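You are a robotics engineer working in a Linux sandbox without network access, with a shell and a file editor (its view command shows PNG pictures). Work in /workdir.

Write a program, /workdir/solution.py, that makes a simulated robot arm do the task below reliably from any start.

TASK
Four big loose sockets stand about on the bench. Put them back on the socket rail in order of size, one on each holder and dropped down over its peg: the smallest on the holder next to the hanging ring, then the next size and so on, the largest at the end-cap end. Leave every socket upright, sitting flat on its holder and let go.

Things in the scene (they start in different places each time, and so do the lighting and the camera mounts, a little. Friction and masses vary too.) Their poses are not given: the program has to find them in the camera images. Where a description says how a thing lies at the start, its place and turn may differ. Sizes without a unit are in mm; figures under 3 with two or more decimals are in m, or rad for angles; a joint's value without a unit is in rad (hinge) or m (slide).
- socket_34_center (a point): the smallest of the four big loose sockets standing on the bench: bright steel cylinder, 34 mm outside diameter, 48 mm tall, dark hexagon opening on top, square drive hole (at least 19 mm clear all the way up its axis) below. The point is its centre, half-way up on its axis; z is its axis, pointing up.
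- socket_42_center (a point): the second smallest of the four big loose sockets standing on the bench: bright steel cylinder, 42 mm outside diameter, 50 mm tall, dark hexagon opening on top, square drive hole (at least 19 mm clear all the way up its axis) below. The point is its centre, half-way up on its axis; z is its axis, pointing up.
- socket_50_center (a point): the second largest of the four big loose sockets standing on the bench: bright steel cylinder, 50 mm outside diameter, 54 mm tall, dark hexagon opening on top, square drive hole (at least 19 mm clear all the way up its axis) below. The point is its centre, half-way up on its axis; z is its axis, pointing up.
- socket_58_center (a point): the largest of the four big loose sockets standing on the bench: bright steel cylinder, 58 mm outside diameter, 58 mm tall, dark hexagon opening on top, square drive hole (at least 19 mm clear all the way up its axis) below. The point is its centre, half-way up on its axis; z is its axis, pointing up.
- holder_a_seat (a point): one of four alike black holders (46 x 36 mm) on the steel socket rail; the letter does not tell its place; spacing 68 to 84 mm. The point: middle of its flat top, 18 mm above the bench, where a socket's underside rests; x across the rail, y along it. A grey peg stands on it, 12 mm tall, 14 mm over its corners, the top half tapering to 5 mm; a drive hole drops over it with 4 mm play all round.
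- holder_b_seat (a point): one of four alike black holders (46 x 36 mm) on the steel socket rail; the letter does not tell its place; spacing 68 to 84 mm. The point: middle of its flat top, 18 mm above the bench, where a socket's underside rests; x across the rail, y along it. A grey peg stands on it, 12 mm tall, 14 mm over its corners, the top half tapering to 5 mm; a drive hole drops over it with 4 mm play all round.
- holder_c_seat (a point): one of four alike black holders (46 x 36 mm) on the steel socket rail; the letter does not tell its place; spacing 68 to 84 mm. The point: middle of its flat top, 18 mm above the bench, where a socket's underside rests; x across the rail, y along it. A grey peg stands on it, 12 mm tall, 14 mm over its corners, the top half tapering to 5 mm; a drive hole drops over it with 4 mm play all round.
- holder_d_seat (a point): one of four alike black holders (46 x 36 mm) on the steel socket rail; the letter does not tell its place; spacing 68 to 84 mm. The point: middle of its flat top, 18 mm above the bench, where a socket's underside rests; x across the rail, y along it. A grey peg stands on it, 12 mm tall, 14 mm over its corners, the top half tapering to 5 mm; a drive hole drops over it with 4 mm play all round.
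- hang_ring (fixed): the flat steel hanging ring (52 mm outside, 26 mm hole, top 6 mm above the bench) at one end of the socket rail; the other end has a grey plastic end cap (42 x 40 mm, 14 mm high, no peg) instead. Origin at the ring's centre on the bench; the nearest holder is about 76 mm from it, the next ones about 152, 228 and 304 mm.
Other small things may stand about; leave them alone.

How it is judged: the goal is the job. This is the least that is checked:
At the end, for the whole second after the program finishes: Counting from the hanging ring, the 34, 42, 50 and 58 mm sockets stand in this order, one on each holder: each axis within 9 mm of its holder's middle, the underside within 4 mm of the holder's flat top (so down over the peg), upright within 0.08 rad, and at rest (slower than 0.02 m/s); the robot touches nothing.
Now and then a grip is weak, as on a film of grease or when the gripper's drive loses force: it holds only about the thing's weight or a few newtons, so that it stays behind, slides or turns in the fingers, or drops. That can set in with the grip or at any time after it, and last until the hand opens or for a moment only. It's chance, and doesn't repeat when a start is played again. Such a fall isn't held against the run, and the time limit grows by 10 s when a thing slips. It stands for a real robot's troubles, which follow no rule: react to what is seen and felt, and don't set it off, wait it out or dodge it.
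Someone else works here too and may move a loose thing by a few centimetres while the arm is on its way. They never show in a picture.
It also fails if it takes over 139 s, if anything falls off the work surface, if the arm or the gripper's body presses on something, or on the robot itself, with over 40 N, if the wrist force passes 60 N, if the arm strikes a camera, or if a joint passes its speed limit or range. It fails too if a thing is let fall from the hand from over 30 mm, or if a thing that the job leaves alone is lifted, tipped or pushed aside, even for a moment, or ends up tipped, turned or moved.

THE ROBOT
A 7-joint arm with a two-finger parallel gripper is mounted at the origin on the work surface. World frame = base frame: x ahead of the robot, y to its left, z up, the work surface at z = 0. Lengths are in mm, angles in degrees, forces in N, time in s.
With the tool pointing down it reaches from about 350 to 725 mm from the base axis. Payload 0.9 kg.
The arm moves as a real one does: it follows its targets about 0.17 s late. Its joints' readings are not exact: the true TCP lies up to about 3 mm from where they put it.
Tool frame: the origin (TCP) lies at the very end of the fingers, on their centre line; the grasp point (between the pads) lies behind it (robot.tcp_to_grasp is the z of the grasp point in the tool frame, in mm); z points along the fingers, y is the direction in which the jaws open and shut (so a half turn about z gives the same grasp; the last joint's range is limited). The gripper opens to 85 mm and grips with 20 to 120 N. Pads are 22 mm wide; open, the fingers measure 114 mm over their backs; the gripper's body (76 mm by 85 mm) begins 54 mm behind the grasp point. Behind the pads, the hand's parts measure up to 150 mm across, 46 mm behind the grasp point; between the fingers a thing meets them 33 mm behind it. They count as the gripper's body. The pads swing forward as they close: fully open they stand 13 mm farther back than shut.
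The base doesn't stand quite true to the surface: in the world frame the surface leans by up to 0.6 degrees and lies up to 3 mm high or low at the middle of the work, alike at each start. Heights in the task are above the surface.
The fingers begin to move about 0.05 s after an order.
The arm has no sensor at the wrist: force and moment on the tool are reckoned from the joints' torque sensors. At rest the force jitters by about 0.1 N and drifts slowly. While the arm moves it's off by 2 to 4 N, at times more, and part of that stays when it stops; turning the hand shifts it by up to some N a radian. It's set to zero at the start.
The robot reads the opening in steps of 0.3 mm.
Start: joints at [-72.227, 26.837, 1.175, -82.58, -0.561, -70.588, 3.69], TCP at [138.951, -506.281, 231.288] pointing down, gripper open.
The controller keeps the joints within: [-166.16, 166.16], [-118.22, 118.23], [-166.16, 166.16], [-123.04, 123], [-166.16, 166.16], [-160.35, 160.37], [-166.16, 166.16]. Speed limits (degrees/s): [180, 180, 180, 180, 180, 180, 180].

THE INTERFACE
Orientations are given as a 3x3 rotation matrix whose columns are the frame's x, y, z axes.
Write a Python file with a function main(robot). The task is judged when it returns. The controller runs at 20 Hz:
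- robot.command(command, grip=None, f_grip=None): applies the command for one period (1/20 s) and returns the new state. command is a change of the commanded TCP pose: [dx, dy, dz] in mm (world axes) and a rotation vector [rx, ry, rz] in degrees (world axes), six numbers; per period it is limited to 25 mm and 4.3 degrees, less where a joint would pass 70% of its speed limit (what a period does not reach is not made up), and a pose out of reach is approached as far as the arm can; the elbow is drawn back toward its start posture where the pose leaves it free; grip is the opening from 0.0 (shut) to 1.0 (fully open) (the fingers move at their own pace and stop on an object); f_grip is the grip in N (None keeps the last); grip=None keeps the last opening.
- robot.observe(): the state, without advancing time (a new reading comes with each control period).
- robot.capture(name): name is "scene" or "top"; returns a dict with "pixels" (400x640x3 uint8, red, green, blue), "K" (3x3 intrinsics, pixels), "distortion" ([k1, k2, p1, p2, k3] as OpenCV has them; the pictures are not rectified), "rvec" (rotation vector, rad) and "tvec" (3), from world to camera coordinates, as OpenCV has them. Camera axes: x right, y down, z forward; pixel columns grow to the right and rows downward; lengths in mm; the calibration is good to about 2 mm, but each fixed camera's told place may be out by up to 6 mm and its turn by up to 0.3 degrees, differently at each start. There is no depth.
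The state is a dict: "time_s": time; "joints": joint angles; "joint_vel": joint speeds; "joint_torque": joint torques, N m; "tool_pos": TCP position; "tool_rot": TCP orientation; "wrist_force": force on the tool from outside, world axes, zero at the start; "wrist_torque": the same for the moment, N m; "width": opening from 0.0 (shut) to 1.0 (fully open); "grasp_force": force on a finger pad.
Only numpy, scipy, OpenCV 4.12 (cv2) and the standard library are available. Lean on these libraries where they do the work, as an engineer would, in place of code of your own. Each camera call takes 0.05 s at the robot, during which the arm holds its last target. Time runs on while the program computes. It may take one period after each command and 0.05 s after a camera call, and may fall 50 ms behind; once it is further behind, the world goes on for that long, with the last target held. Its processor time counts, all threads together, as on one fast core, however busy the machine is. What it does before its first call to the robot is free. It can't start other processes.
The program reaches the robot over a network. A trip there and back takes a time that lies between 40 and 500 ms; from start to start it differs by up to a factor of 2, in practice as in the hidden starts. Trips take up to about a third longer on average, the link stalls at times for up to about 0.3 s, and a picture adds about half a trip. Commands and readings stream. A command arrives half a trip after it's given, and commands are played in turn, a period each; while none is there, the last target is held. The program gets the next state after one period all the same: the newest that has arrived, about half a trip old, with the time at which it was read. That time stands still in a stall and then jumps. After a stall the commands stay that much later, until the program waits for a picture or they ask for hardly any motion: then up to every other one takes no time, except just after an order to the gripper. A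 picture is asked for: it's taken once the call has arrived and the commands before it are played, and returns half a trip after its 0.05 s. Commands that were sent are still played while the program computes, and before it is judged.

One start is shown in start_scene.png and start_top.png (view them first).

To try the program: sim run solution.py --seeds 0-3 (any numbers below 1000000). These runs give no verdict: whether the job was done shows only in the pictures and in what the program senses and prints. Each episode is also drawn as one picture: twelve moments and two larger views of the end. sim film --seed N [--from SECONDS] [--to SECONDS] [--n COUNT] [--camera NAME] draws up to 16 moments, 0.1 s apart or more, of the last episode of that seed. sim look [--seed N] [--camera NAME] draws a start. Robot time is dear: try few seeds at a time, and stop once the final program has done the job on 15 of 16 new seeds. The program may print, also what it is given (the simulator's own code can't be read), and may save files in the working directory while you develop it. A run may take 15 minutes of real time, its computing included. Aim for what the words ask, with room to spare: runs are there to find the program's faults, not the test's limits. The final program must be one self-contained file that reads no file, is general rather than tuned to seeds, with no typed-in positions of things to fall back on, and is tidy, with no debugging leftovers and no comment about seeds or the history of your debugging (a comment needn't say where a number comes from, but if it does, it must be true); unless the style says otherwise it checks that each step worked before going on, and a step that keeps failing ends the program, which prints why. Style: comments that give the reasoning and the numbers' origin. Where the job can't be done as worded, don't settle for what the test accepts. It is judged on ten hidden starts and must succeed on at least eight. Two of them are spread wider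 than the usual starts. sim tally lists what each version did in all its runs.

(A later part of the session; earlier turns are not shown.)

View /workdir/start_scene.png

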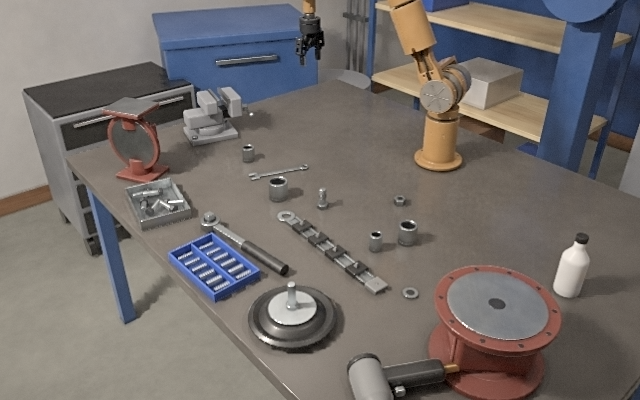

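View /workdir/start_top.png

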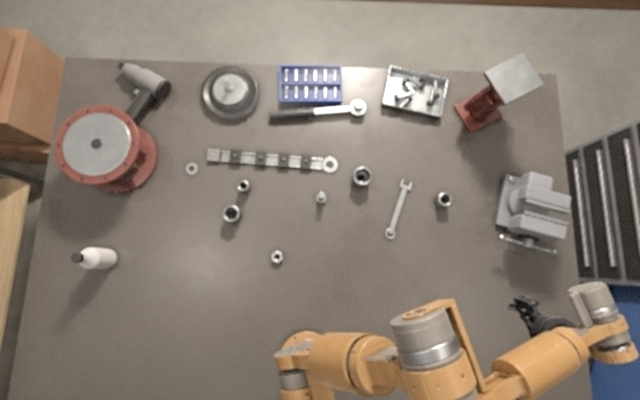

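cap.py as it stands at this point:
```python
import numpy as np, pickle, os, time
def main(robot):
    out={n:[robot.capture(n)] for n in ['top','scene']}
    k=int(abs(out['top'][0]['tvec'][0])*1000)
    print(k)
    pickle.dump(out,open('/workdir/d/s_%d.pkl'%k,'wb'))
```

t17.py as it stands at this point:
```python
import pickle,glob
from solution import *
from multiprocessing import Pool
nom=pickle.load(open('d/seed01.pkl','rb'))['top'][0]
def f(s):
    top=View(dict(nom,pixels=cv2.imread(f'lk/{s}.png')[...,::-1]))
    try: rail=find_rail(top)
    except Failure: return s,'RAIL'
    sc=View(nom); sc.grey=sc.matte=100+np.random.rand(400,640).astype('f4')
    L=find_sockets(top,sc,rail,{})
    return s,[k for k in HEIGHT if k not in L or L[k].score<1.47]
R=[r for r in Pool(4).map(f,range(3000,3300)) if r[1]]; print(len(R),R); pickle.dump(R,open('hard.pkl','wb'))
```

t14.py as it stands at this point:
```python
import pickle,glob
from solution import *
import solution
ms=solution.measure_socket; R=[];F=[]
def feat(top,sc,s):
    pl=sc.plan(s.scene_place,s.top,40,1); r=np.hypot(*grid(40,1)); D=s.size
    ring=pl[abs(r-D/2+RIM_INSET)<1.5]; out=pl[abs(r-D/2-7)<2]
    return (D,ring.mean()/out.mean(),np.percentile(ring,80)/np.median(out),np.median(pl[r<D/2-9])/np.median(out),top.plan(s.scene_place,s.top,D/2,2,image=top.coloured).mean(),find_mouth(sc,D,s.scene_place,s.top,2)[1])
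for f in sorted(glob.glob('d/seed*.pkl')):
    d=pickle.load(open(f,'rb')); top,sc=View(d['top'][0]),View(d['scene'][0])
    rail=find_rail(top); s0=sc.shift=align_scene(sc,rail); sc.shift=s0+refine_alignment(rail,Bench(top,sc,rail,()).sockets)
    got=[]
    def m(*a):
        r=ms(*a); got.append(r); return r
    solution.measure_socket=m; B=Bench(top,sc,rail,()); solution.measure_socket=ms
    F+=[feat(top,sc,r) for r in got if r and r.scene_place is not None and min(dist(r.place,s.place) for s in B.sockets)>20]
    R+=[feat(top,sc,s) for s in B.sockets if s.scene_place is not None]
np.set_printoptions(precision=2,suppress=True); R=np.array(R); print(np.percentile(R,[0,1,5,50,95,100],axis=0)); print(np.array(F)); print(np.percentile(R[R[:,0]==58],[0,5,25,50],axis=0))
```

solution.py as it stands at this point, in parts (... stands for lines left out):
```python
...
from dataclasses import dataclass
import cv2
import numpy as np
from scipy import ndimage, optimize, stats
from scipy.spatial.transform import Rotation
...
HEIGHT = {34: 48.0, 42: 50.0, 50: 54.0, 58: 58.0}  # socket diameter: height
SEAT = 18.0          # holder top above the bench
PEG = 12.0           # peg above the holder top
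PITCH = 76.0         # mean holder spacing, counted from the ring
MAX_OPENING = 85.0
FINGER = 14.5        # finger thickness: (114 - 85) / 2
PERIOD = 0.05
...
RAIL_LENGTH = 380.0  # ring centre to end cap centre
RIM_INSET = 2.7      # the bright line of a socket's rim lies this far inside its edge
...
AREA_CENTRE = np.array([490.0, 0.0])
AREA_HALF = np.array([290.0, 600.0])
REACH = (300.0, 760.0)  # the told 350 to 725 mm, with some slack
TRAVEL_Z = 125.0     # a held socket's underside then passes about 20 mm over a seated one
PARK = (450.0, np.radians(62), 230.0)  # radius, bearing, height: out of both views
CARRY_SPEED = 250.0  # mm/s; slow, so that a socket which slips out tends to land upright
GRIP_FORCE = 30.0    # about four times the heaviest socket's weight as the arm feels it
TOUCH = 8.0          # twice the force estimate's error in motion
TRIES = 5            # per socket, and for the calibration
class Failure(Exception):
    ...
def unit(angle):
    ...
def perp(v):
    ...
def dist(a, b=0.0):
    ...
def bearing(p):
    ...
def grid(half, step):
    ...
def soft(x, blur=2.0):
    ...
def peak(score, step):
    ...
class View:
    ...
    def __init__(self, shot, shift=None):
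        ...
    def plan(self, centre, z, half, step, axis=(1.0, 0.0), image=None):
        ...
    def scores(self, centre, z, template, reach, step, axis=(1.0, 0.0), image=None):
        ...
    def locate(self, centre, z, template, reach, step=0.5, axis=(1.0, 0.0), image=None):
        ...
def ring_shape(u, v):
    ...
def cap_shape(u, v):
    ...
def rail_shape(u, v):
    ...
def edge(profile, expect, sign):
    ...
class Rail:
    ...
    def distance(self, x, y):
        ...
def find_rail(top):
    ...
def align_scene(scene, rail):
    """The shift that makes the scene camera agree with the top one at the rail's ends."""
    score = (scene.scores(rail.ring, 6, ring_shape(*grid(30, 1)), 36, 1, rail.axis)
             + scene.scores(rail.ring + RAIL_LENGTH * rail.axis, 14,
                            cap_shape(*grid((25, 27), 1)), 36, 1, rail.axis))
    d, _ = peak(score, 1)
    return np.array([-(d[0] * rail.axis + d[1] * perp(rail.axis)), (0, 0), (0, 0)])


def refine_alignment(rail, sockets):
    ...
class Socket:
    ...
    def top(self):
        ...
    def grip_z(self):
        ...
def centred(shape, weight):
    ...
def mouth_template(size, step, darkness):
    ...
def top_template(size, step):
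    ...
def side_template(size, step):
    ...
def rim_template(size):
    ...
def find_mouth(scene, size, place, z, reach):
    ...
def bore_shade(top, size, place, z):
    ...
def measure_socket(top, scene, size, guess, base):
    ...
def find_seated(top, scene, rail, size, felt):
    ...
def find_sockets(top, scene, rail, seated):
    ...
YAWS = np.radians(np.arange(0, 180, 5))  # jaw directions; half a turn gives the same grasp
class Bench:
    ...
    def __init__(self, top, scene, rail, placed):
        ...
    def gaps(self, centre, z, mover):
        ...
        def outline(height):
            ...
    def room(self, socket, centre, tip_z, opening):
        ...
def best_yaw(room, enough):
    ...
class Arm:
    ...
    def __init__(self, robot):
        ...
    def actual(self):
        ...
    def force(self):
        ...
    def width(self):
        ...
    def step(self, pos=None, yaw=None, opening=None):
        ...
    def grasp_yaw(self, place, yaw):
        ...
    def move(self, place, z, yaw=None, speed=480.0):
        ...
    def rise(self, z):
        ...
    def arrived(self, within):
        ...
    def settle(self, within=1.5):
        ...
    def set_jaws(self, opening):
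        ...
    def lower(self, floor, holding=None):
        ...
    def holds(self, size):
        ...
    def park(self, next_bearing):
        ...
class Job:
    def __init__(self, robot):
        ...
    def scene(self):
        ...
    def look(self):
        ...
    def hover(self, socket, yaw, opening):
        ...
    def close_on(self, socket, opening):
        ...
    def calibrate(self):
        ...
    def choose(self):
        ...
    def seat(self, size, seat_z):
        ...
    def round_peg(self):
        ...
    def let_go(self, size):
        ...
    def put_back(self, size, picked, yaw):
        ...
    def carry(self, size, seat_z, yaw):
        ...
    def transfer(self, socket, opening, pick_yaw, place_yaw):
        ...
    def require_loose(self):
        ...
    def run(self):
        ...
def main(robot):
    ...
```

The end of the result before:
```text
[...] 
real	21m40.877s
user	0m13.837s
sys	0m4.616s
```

```bash
cd /workdir; cat > t18.py <<'E'
import pickle,glob
from solution import *
from multiprocessing import Pool
nom=pickle.load(open('d/seed01.pkl','rb'))['top'][0]
def f(a):
    s,miss=a
    top=View(dict(nom,pixels=cv2.imread(f'lk/{s}.png')[...,::-1])); rail=find_rail(top)
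    sc=View(nom); sc.grey=sc.matte=100+np.random.rand(400,640).astype('f4')
    L=find_sockets(top,sc,rail,{})
    lost=[k for k in HEIGHT if k not in L]
    n=sum(v.place[1]<380 for v in L.values())
    im=top.plan(np.array([490.,0]),54,(170,540),2.4).clip(0,255).astype('u1'); im=cv2.cvtColor(im,cv2.COLOR_GRAY2BGR)
    for v in L.values(): cv2.putText(im,str(v.size),(int(v.place[1]/2.4+225),int((v.place[0]-490)/2.4+60)),0,.35,(0,255,0))
    cv2.putText(im,f'{s} {lost}',(2,12),0,.45,(0,255,255))
    return s,lost,im
R=[r for r in Pool(4).map(f,pickle.load(open('hard.pkl','rb'))) if r[1]]; print(len(R))
ims=[r[2] for r in R]; ims+=[0*ims[0]]*(-len(ims)%4)
cv2.imwrite('v0.png',np.vstack([np.hstack(ims[i:i+4]) for i in range(0,len(ims),4)]))
E
OMP_NUM_THREADS=1 python3 t18.py
```

View /workdir/v0.png

```text
43
```

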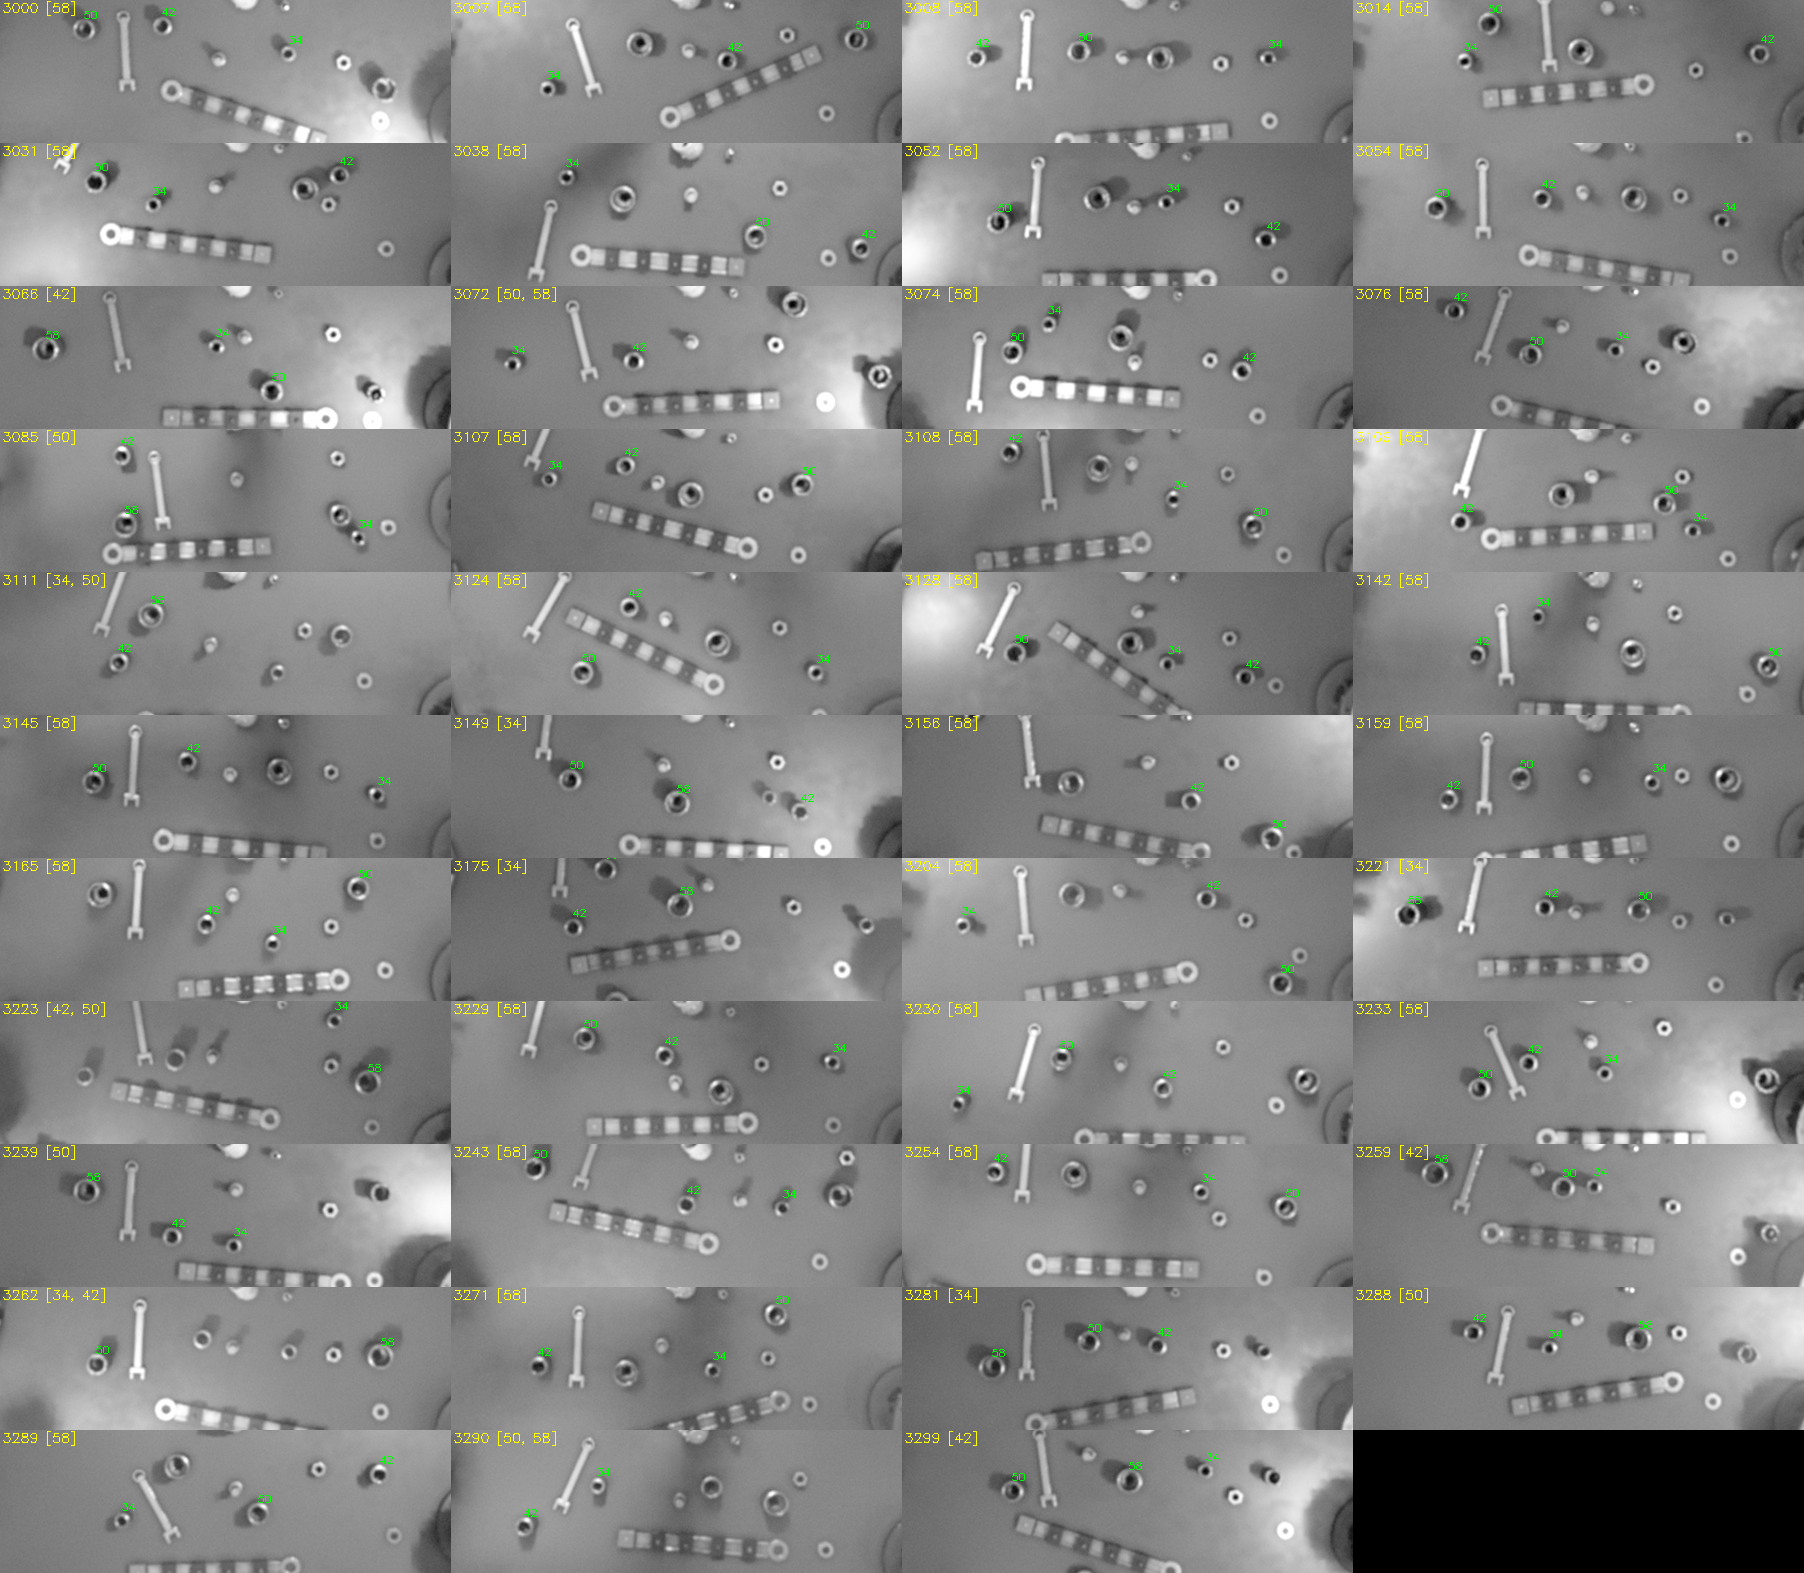

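```bash
cd /workdir; : > cap.log; for s in 3000 3008 3066 3072 3076 3085 3111 3149 3156 3175 3204 3221 3223 3230 3233 3239 3259 3262 3281 3288 3290 3299; do sim run cap.py --seeds $s >> cap.log; done; python3 - <<'E'
import re,os
t=open('cap.log').read()
for s,k in re.findall(r'seed (\d+): ran.*?printed:\s+(\d+)',t,re.S): os.rename(f'd/s_{k}.pkl',f'd/seed{int(s):02d}.pkl')
import pickle,glob
from solution import *
T=[]
for f in sorted(glob.glob('d/seed3???.pkl')):
    d=pickle.load(open(f,'rb')); top,sc=View(d['top'][0]),View(d['scene'][0])
    rail=find_rail(top); sc.shift=align_scene(sc,rail); sc.shift+=refine_alignment(rail,Bench(top,sc,rail,()).sockets); B=Bench(top,sc,rail,())
    print(f,sc.shift[0].round(),[(k,s.place.round().tolist(),round(s.score,2),int(s.from_above),int(s.scene_place is not None)) for k,s in sorted(B.loose.items())])
    if len(B.loose)<4 or any(s.scene_place is None for s in B.sockets):
        im=np.hstack([v.plan(np.array([490.,0]),54,(150,540),1.2) for v in (top,sc)]); cv2.putText(im,f[6:10]+str([k for k in HEIGHT if k not in B.loose]),(3,18),0,.6,255); T.append(im)
cv2.imwrite('v0.png',np.vstack(T[:8]).clip(0,255).astype('u1'));cv2.imwrite('v1.png',np.vstack(T[7:]).clip(0,255).astype('u1'))
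E
```

View /workdir/v0.png

View /workdir/v1.png

```text
d/seed3000.pkl [-15.  -3.] [(34, [440.0, 138.0], 2.09, 1, 1), (42, [388.0, -167.0], 2.0, 1, 1), (50, [405.0, -354.0], 1.95, 1, 1), (58, [514.0, 372.0], 1.88, 1, 1)]
d/seed3008.pkl [-11. -29.] [(34, [444.0, 339.0], 2.2, 1, 1), (42, [471.0, -356.0], 2.16, 1, 1), (50, [446.0, -112.0], 2.14, 1, 1), (58, [455.0, 83.0], 1.84, 1, 1)]
d/seed3066.pkl [-13.  -8.] [(34, [455.0, -22.0], 2.1, 1, 1), (42, [552.0, 360.0], 1.84, 1, 1), (50, [554.0, 113.0], 2.11, 1, 1), (58, [474.0, -423.0], 1.97, 1, 1)]
d/seed3072.pkl [-25. -18.] [(34, [500.0, -392.0], 1.98, 1, 1), (42, [486.0, -108.0], 2.03, 1, 1), (58, [344.0, 270.0], 1.79, 1, 1)]
d/seed3076.pkl [ 2. -1.] [(34, [472.0, 94.0], 2.11, 1, 1), (42, [428.0, -298.0], 2.11, 1, 1), (50, [508.0, -104.0], 1.97, 1, 1), (58, [434.0, 256.0], 1.6, 0, 1)]
d/seed3085.pkl [1. 2.] [(34, [626.0, 298.0], 1.99, 1, 1), (42, [371.0, -260.0], 2.06, 1, 1), (50, [565.0, 260.0], 1.9, 1, 1), (58, [538.0, -266.0], 1.99, 1, 1)]
d/seed3111.pkl [ 10. -14.] [(34, [544.0, 135.0], 2.12, 1, 1), (42, [539.0, -248.0], 2.09, 1, 1), (50, [448.0, 284.0], 2.15, 1, 1), (58, [422.0, -177.0], 1.86, 1, 1)]
d/seed3149.pkl [-12.  -8.] [(34, [486.0, 238.0], 2.04, 1, 1), (42, [509.0, 316.0], 2.04, 1, 1), (50, [513.0, -248.0], 2.13, 1, 1), (58, [530.0, 17.0], 1.95, 1, 1)]
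d/seed3156.pkl [ -1. -14.] [(34, [352.0, -401.0], 2.03, 1, 1), (42, [522.0, 143.0], 2.13, 1, 1), (50, [595.0, 338.0], 2.08, 1, 1), (58, [500.0, -147.0], 1.88, 1, 1)]
d/seed3175.pkl [ -9. -14.] [(34, [466.0, 421.0], 2.08, 1, 1), (42, [521.0, -279.0], 2.02, 1, 1), (50, [376.0, -210.0], 2.05, 1, 1), (58, [450.0, -24.0], 1.92, 1, 1)]
d/seed3204.pkl [-12.   5.] [(34, [498.0, -408.0], 2.04, 1, 1), (42, [408.0, 170.0], 2.21, 1, 1), (50, [598.0, 352.0], 2.29, 1, 1), (58, [413.0, -150.0], 1.99, 1, 1)]
d/seed3221.pkl [ -9. -30.] [(34, [466.0, 344.0], 2.17, 1, 1), (42, [452.0, -99.0], 2.14, 1, 1), (50, [452.0, 130.0], 2.13, 1, 1), (58, [480.0, -431.0], 1.97, 1, 1)]
d/seed3223.pkl [-10.  -5.] [(34, [344.0, 250.0], 2.2, 1, 1), (58, [475.0, 348.0], 2.09, 1, 1)]
d/seed3230.pkl [ 7. 13.] [(34, [570.0, -396.0], 2.02, 1, 1), (42, [524.0, 94.0], 2.19, 1, 1), (50, [458.0, -152.0], 1.79, 1, 1), (58, [500.0, 438.0], 1.68, 1, 1)]
d/seed3233.pkl [-10.   4.] [(34, [508.0, 60.0], 2.21, 1, 1), (42, [480.0, -124.0], 2.16, 1, 1), (50, [540.0, -243.0], 2.09, 1, 1)]
d/seed3239.pkl [-3. 11.] [(34, [546.0, 40.0], 2.15, 1, 1), (42, [533.0, -110.0], 2.19, 1, 1), (50, [398.0, 384.0], 2.01, 1, 1), (58, [436.0, -320.0], 2.12, 1, 1)]
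d/seed3259.pkl [-4.  6.] [(34, [427.0, 35.0], 2.07, 1, 1), (50, [433.0, -39.0], 2.06, 1, 1), (58, [414.0, -345.0], 1.99, 1, 1)]
d/seed3262.pkl [-31. -23.] [(50, [511.0, -336.0], 2.15, 1, 1), (58, [458.0, 344.0], 2.02, 1, 1)]
d/seed3281.pkl [-8.  6.] [(34, [468.0, 344.0], 1.81, 1, 1), (42, [458.0, 84.0], 1.97, 1, 1), (50, [450.0, -82.0], 1.97, 1, 1), (58, [513.0, -309.0], 1.9, 1, 1)]
d/seed3288.pkl [ 0. -3.] [(34, [462.0, -70.0], 2.07, 1, 1), (42, [426.0, -251.0], 2.08, 1, 1), (50, [472.0, 402.0], 1.94, 1, 1), (58, [439.0, 142.0], 1.87, 1, 1)]
d/seed3290.pkl [-19.   4.] [(34, [438.0, -211.0], 2.17, 1, 1), (42, [542.0, -384.0], 2.07, 1, 1), (50, [430.0, 65.0], 2.18, 1, 1), (58, [464.0, 220.0], 2.01, 1, 1)]
d/seed3299.pkl [-14. -17.] [(34, [430.0, 173.0], 2.09, 1, 1), (42, [447.0, 338.0], 1.87, 1, 1), (50, [472.0, -292.0], 1.99, 1, 1), (58, [450.0, -11.0], 1.85, 1, 1)]
Traceback (most recent call last):
  File "<stdin>", line 13, in <module>
ValueError: need at least one array to concatenate
```

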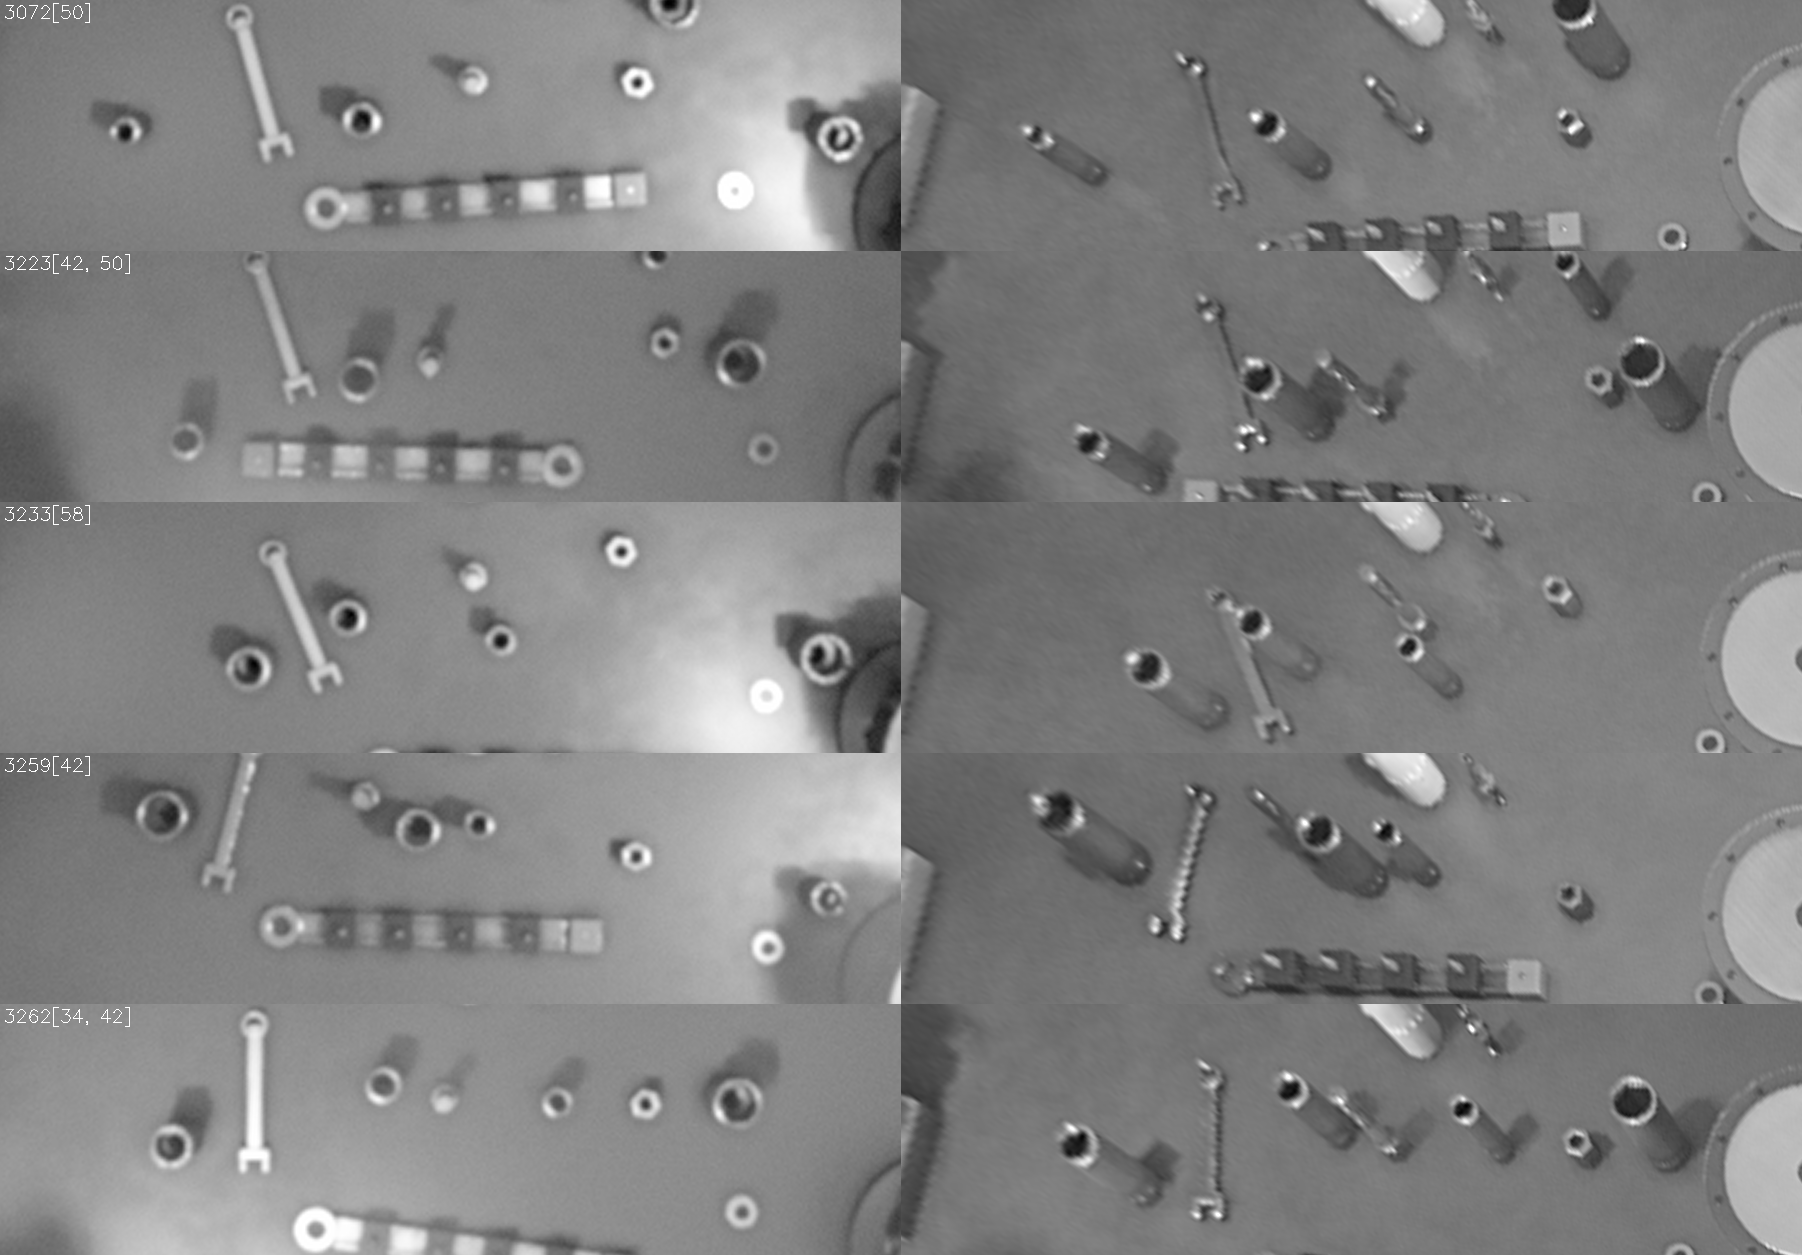

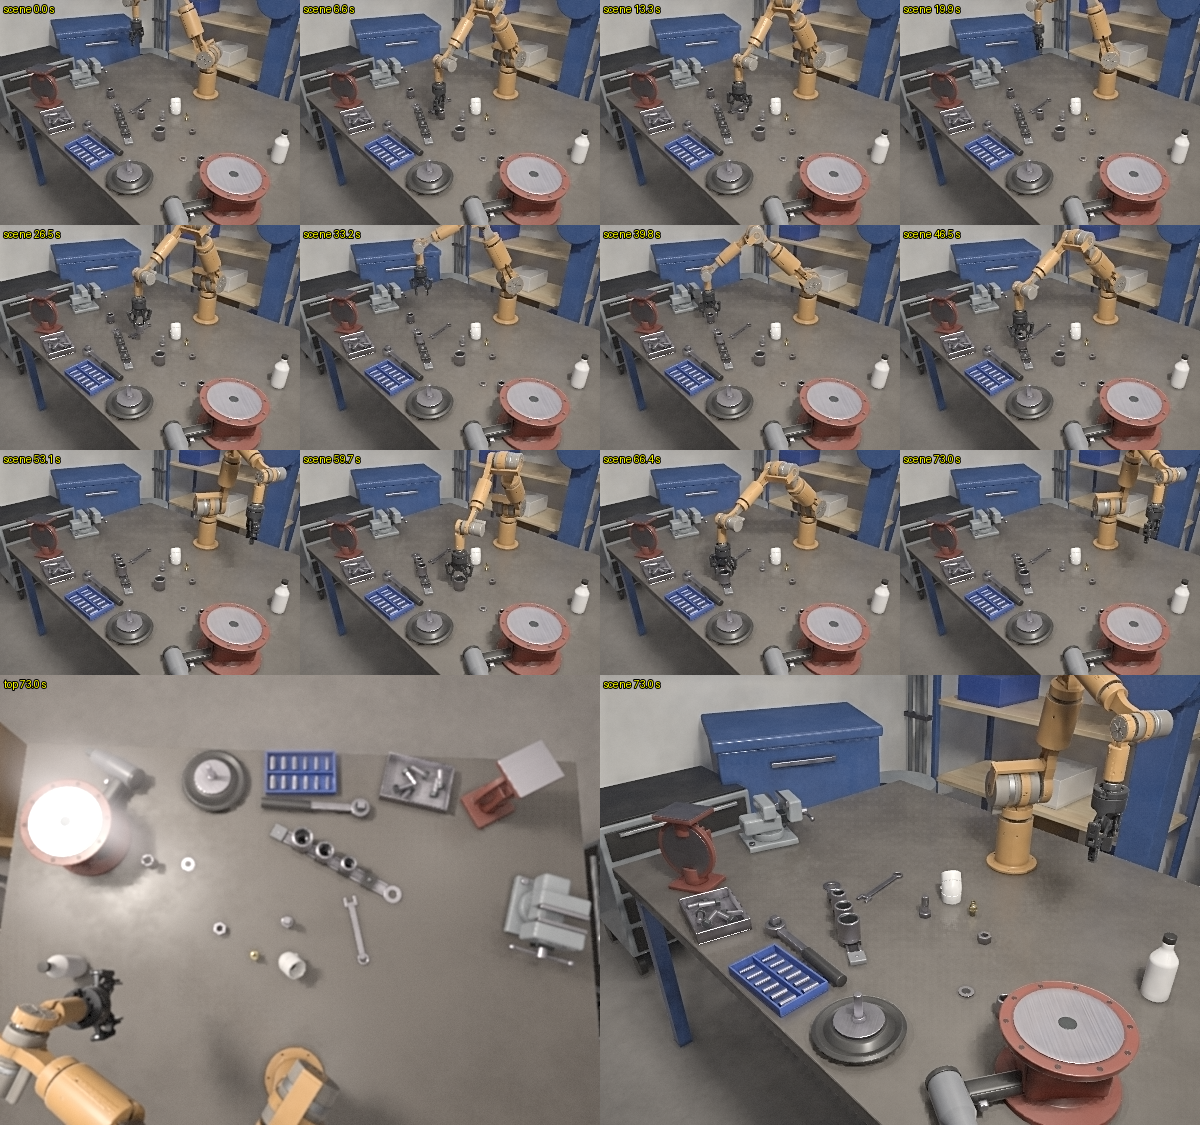

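```bash
cd /workdir; sed -i 's/, 36, 1, rail.axis)/, 48, 1, rail.axis)/' solution.py; cat > t19.py <<'E'
import pickle,glob
from solution import *
from multiprocessing import Pool
np.set_printoptions(precision=2,suppress=True,linewidth=200)
EXTRA={'2003':[(58,452,452)],'2006':[(34,572,410)],'3072':[(50,505,468)],'3223':[(42,568,-316),(50,494,-110)],'3233':[(58,526,452)],'3259':[(42,515,454)],'3262':[(42,439,-80),(34,460,129)]}
def ringmap(top,c,z,size,reach,step,img):
    r=np.hypot(*grid(size/2+5,step)); x=r-size/2+RIM_INSET
    t=np.exp(-.5*(x/2.8)**2).astype('f4'); m=(abs(x)<7.5).astype('f4')
    half=np.array(t.shape)//2*step+reach
    return np.nan_to_num(cv2.matchTemplate(top.plan(c,z,half,step,image=img),t,cv2.TM_CCOEFF_NORMED,mask=m),nan=0,posinf=0,neginf=0)
def hull(sc):
    p=cv2.blur(sc.pixels,(3,3)).astype('f4')+10; c=np.log(p[...,0]/p[...,1]); m=(abs(c-np.median(c))>.15).astype('u1')
    out=np.zeros_like(m)
    for k in cv2.findContours(m,cv2.RETR_EXTERNAL,cv2.CHAIN_APPROX_SIMPLE)[0]:
        h=cv2.convexHull(k)
        if cv2.contourArea(h)>2000 : cv2.fillConvexPoly(out,h,1)
    return out
def f(fn):
    n=fn[6:-4]; d=pickle.load(open(fn,'rb')); top,sc=View(d['top'][0]),View(d['scene'][0])
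    rail=find_rail(top); sc.shift=align_scene(sc,rail); s0=sc.shift[0].copy(); sc.shift+=refine_alignment(rail,Bench(top,sc,rail,()).sockets); B=Bench(top,sc,rail,())
    truth={s.size:s.place for s in B.sockets}; truth.update({k:np.array([x,y],float) for k,x,y in EXTRA.get(n,[])}); assert len(truth)==4,n
    H=hull(sc); rows=[]
    u,v=grid(AREA_HALF,2); x,y=u+AREA_CENTRE[0],v+AREA_CENTRE[1]
    for D,h in HEIGHT.items():
        S=ringmap(top,AREA_CENTRE,h,D,AREA_HALF,2,top.matte)*((np.hypot(x,y)>300)&(np.hypot(x,y)<760)&(np.hypot(x-rail.ring[0],y-rail.ring[1])>25))
        C=[truth[D]]
        for k in range(8):
            dd,q=peak(S,2); p=AREA_CENTRE+dd; S[np.hypot(x-p[0],y-p[1])<25]=0
            if dist(p,truth[D])>8 and q>.35: C.append(p)
        for i,p in enumerate(C):
            dd,q=peak(ringmap(top,p,h,D,5,.5,top.matte),.5); p2=p+dd
            mo=top.locate(p2,h,top_template(D,1),2,1,image=top.matte)[1]
            sp,sd=find_mouth(sc,D,p2,h,6)
            kind=1 if i==0 else 2 if min(dist(p2,t) for t in truth.values())<25 else 0
            rows.append((int(n),D,kind,*p2,q,mo,sd,bore_shade(top,D,p2,h),sc.plan(p2,h,D/2,2,image=H).mean(),dist(dd),dist(sp,p2)))
    return rows,s0,cv2.resize(sc.pixels//2+H[...,None]*100,None,fx=.3,fy=.3)
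R=Pool(4).map(f,sorted(glob.glob('d/seed*.pkl'))); print('shift max',abs(np.array([r[1] for r in R])).max(0))
I=[r[2] for r in R]; I+=[0*I[0]]*(-len(I)%10); cv2.imwrite('v0.png',np.vstack([np.hstack(I[i:i+10]) for i in range(0,len(I),10)])[...,::-1])
R=np.array([x for r in R for x in r[0]]); np.save('feat.npy',R)
P=R[R[:,2]==1]; N=R[R[:,2]==0]
print('seed D kind x y ring mouth side bore hidden moved dscene');print(np.percentile(P[:,5:],[0,1,5,50,95,100],axis=0))
print('weak positives');print(P[(P[:,5]<.5)|(P[:,7]<.6)|(P[:,9]>.1)|(P[:,10]>2.5)])
print('negatives');print(N[(N[:,7]>.45)|(N[:,9]>.15)&(N[:,5]>.4)]); print('neg ring',np.percentile(N[:,5],[50,90,100]))
E
OMP_NUM_THREADS=1 python3 t19.py
```

View /workdir/v0.png

```text
shift max [18.85 24.16]
seed D kind x y ring mouth side bore hidden moved dscene
[[ 0.35  0.4   0.   -0.06  0.    0.    0.  ]
 [ 0.44  0.54  0.   -0.03  0.    0.    0.  ]
 [ 0.52  0.61  0.72 -0.01  0.    0.    0.  ]
 [ 0.66  0.79  0.85  0.16  0.    0.5   1.  ]
 [ 0.77  0.86  0.91  0.48  0.    1.12  1.68]
 [ 0.85  0.9   0.93  0.71  1.    4.47  8.49]]
weak positives
[[   0.     34.      1.    544.    448.5     0.67    0.83    0.      0.13    1.      0.5     6.  ]
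 [   2.     42.      1.    405.5   449.5     0.57    0.78    0.85    0.11    0.46    0.      1.  ]
 [1005.     58.      1.    598.5   376.      0.38    0.42    0.87   -0.03    0.      2.06    2.  ]
 [ 103.     34.      1.    436.5  -256.      0.49    0.74    0.8     0.12    0.      0.71    1.41]
 [ 110.     50.      1.    470.   -409.5     0.44    0.69    0.85   -0.01    0.      0.5     0.  ]
 [ 113.     34.      1.    555.    427.5     0.65    0.81    0.      0.27    0.      0.5     5.39]
 [ 116.     34.      1.    545.5   434.      0.59    0.8     0.75    0.32    0.6     0.5     1.  ]
 [ 119.     42.      1.    475.5   459.      0.71    0.69    0.      0.32    0.      0.5     8.49]
 [ 139.     50.      1.    498.5    44.      0.5     0.77    0.88    0.24    0.      0.5     1.41]
 [2003.     58.      1.    450.5   450.5     0.64    0.48    0.     -0.02    0.58    2.12    2.83]
 [2006.     34.      1.    574.    414.      0.52    0.64    0.81    0.69    0.1     4.47    2.24]
 [3066.     42.      1.    552.    360.5     0.43    0.63    0.89    0.12    0.      0.5     0.  ]
 [3072.     50.      1.    505.5   468.      0.66    0.54    0.      0.27    0.99    0.5     8.49]
 [3076.     58.      1.    435.5   256.      0.48    0.54    0.8    -0.01    0.      1.5     1.  ]
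 [3175.     34.      1.    465.5   421.      0.69    0.74    0.85    0.52    0.32    0.5     1.  ]
 [3223.     42.      1.    569.   -318.5     0.57    0.74    0.85    0.71    0.      2.69    3.61]
 [3233.     58.      1.    526.5   449.5     0.52    0.53    0.      0.21    1.      2.55    8.49]
 [3239.     50.      1.    398.5   384.      0.46    0.74    0.92    0.26    0.      0.71    1.  ]
 [3259.     42.      1.    515.5   456.5     0.67    0.55    0.      0.65    1.      2.55    8.49]
 [3281.     34.      1.    468.5   344.5     0.35    0.65    0.81    0.3     0.      0.      1.41]
 [3299.     42.      1.    447.5   337.      0.42    0.71    0.84    0.1     0.      0.71    0.  ]]
negatives
[[  2.    34.     0.   568.5  497.5    0.4   -0.06   0.     0.95   1.     0.71   8.49]
 [ 20.    34.     0.   475.5   -1.     0.58  -0.14   0.46   1.03   0.     1.12   4.  ]]
neg ring [0.47 0.75 0.92]
```

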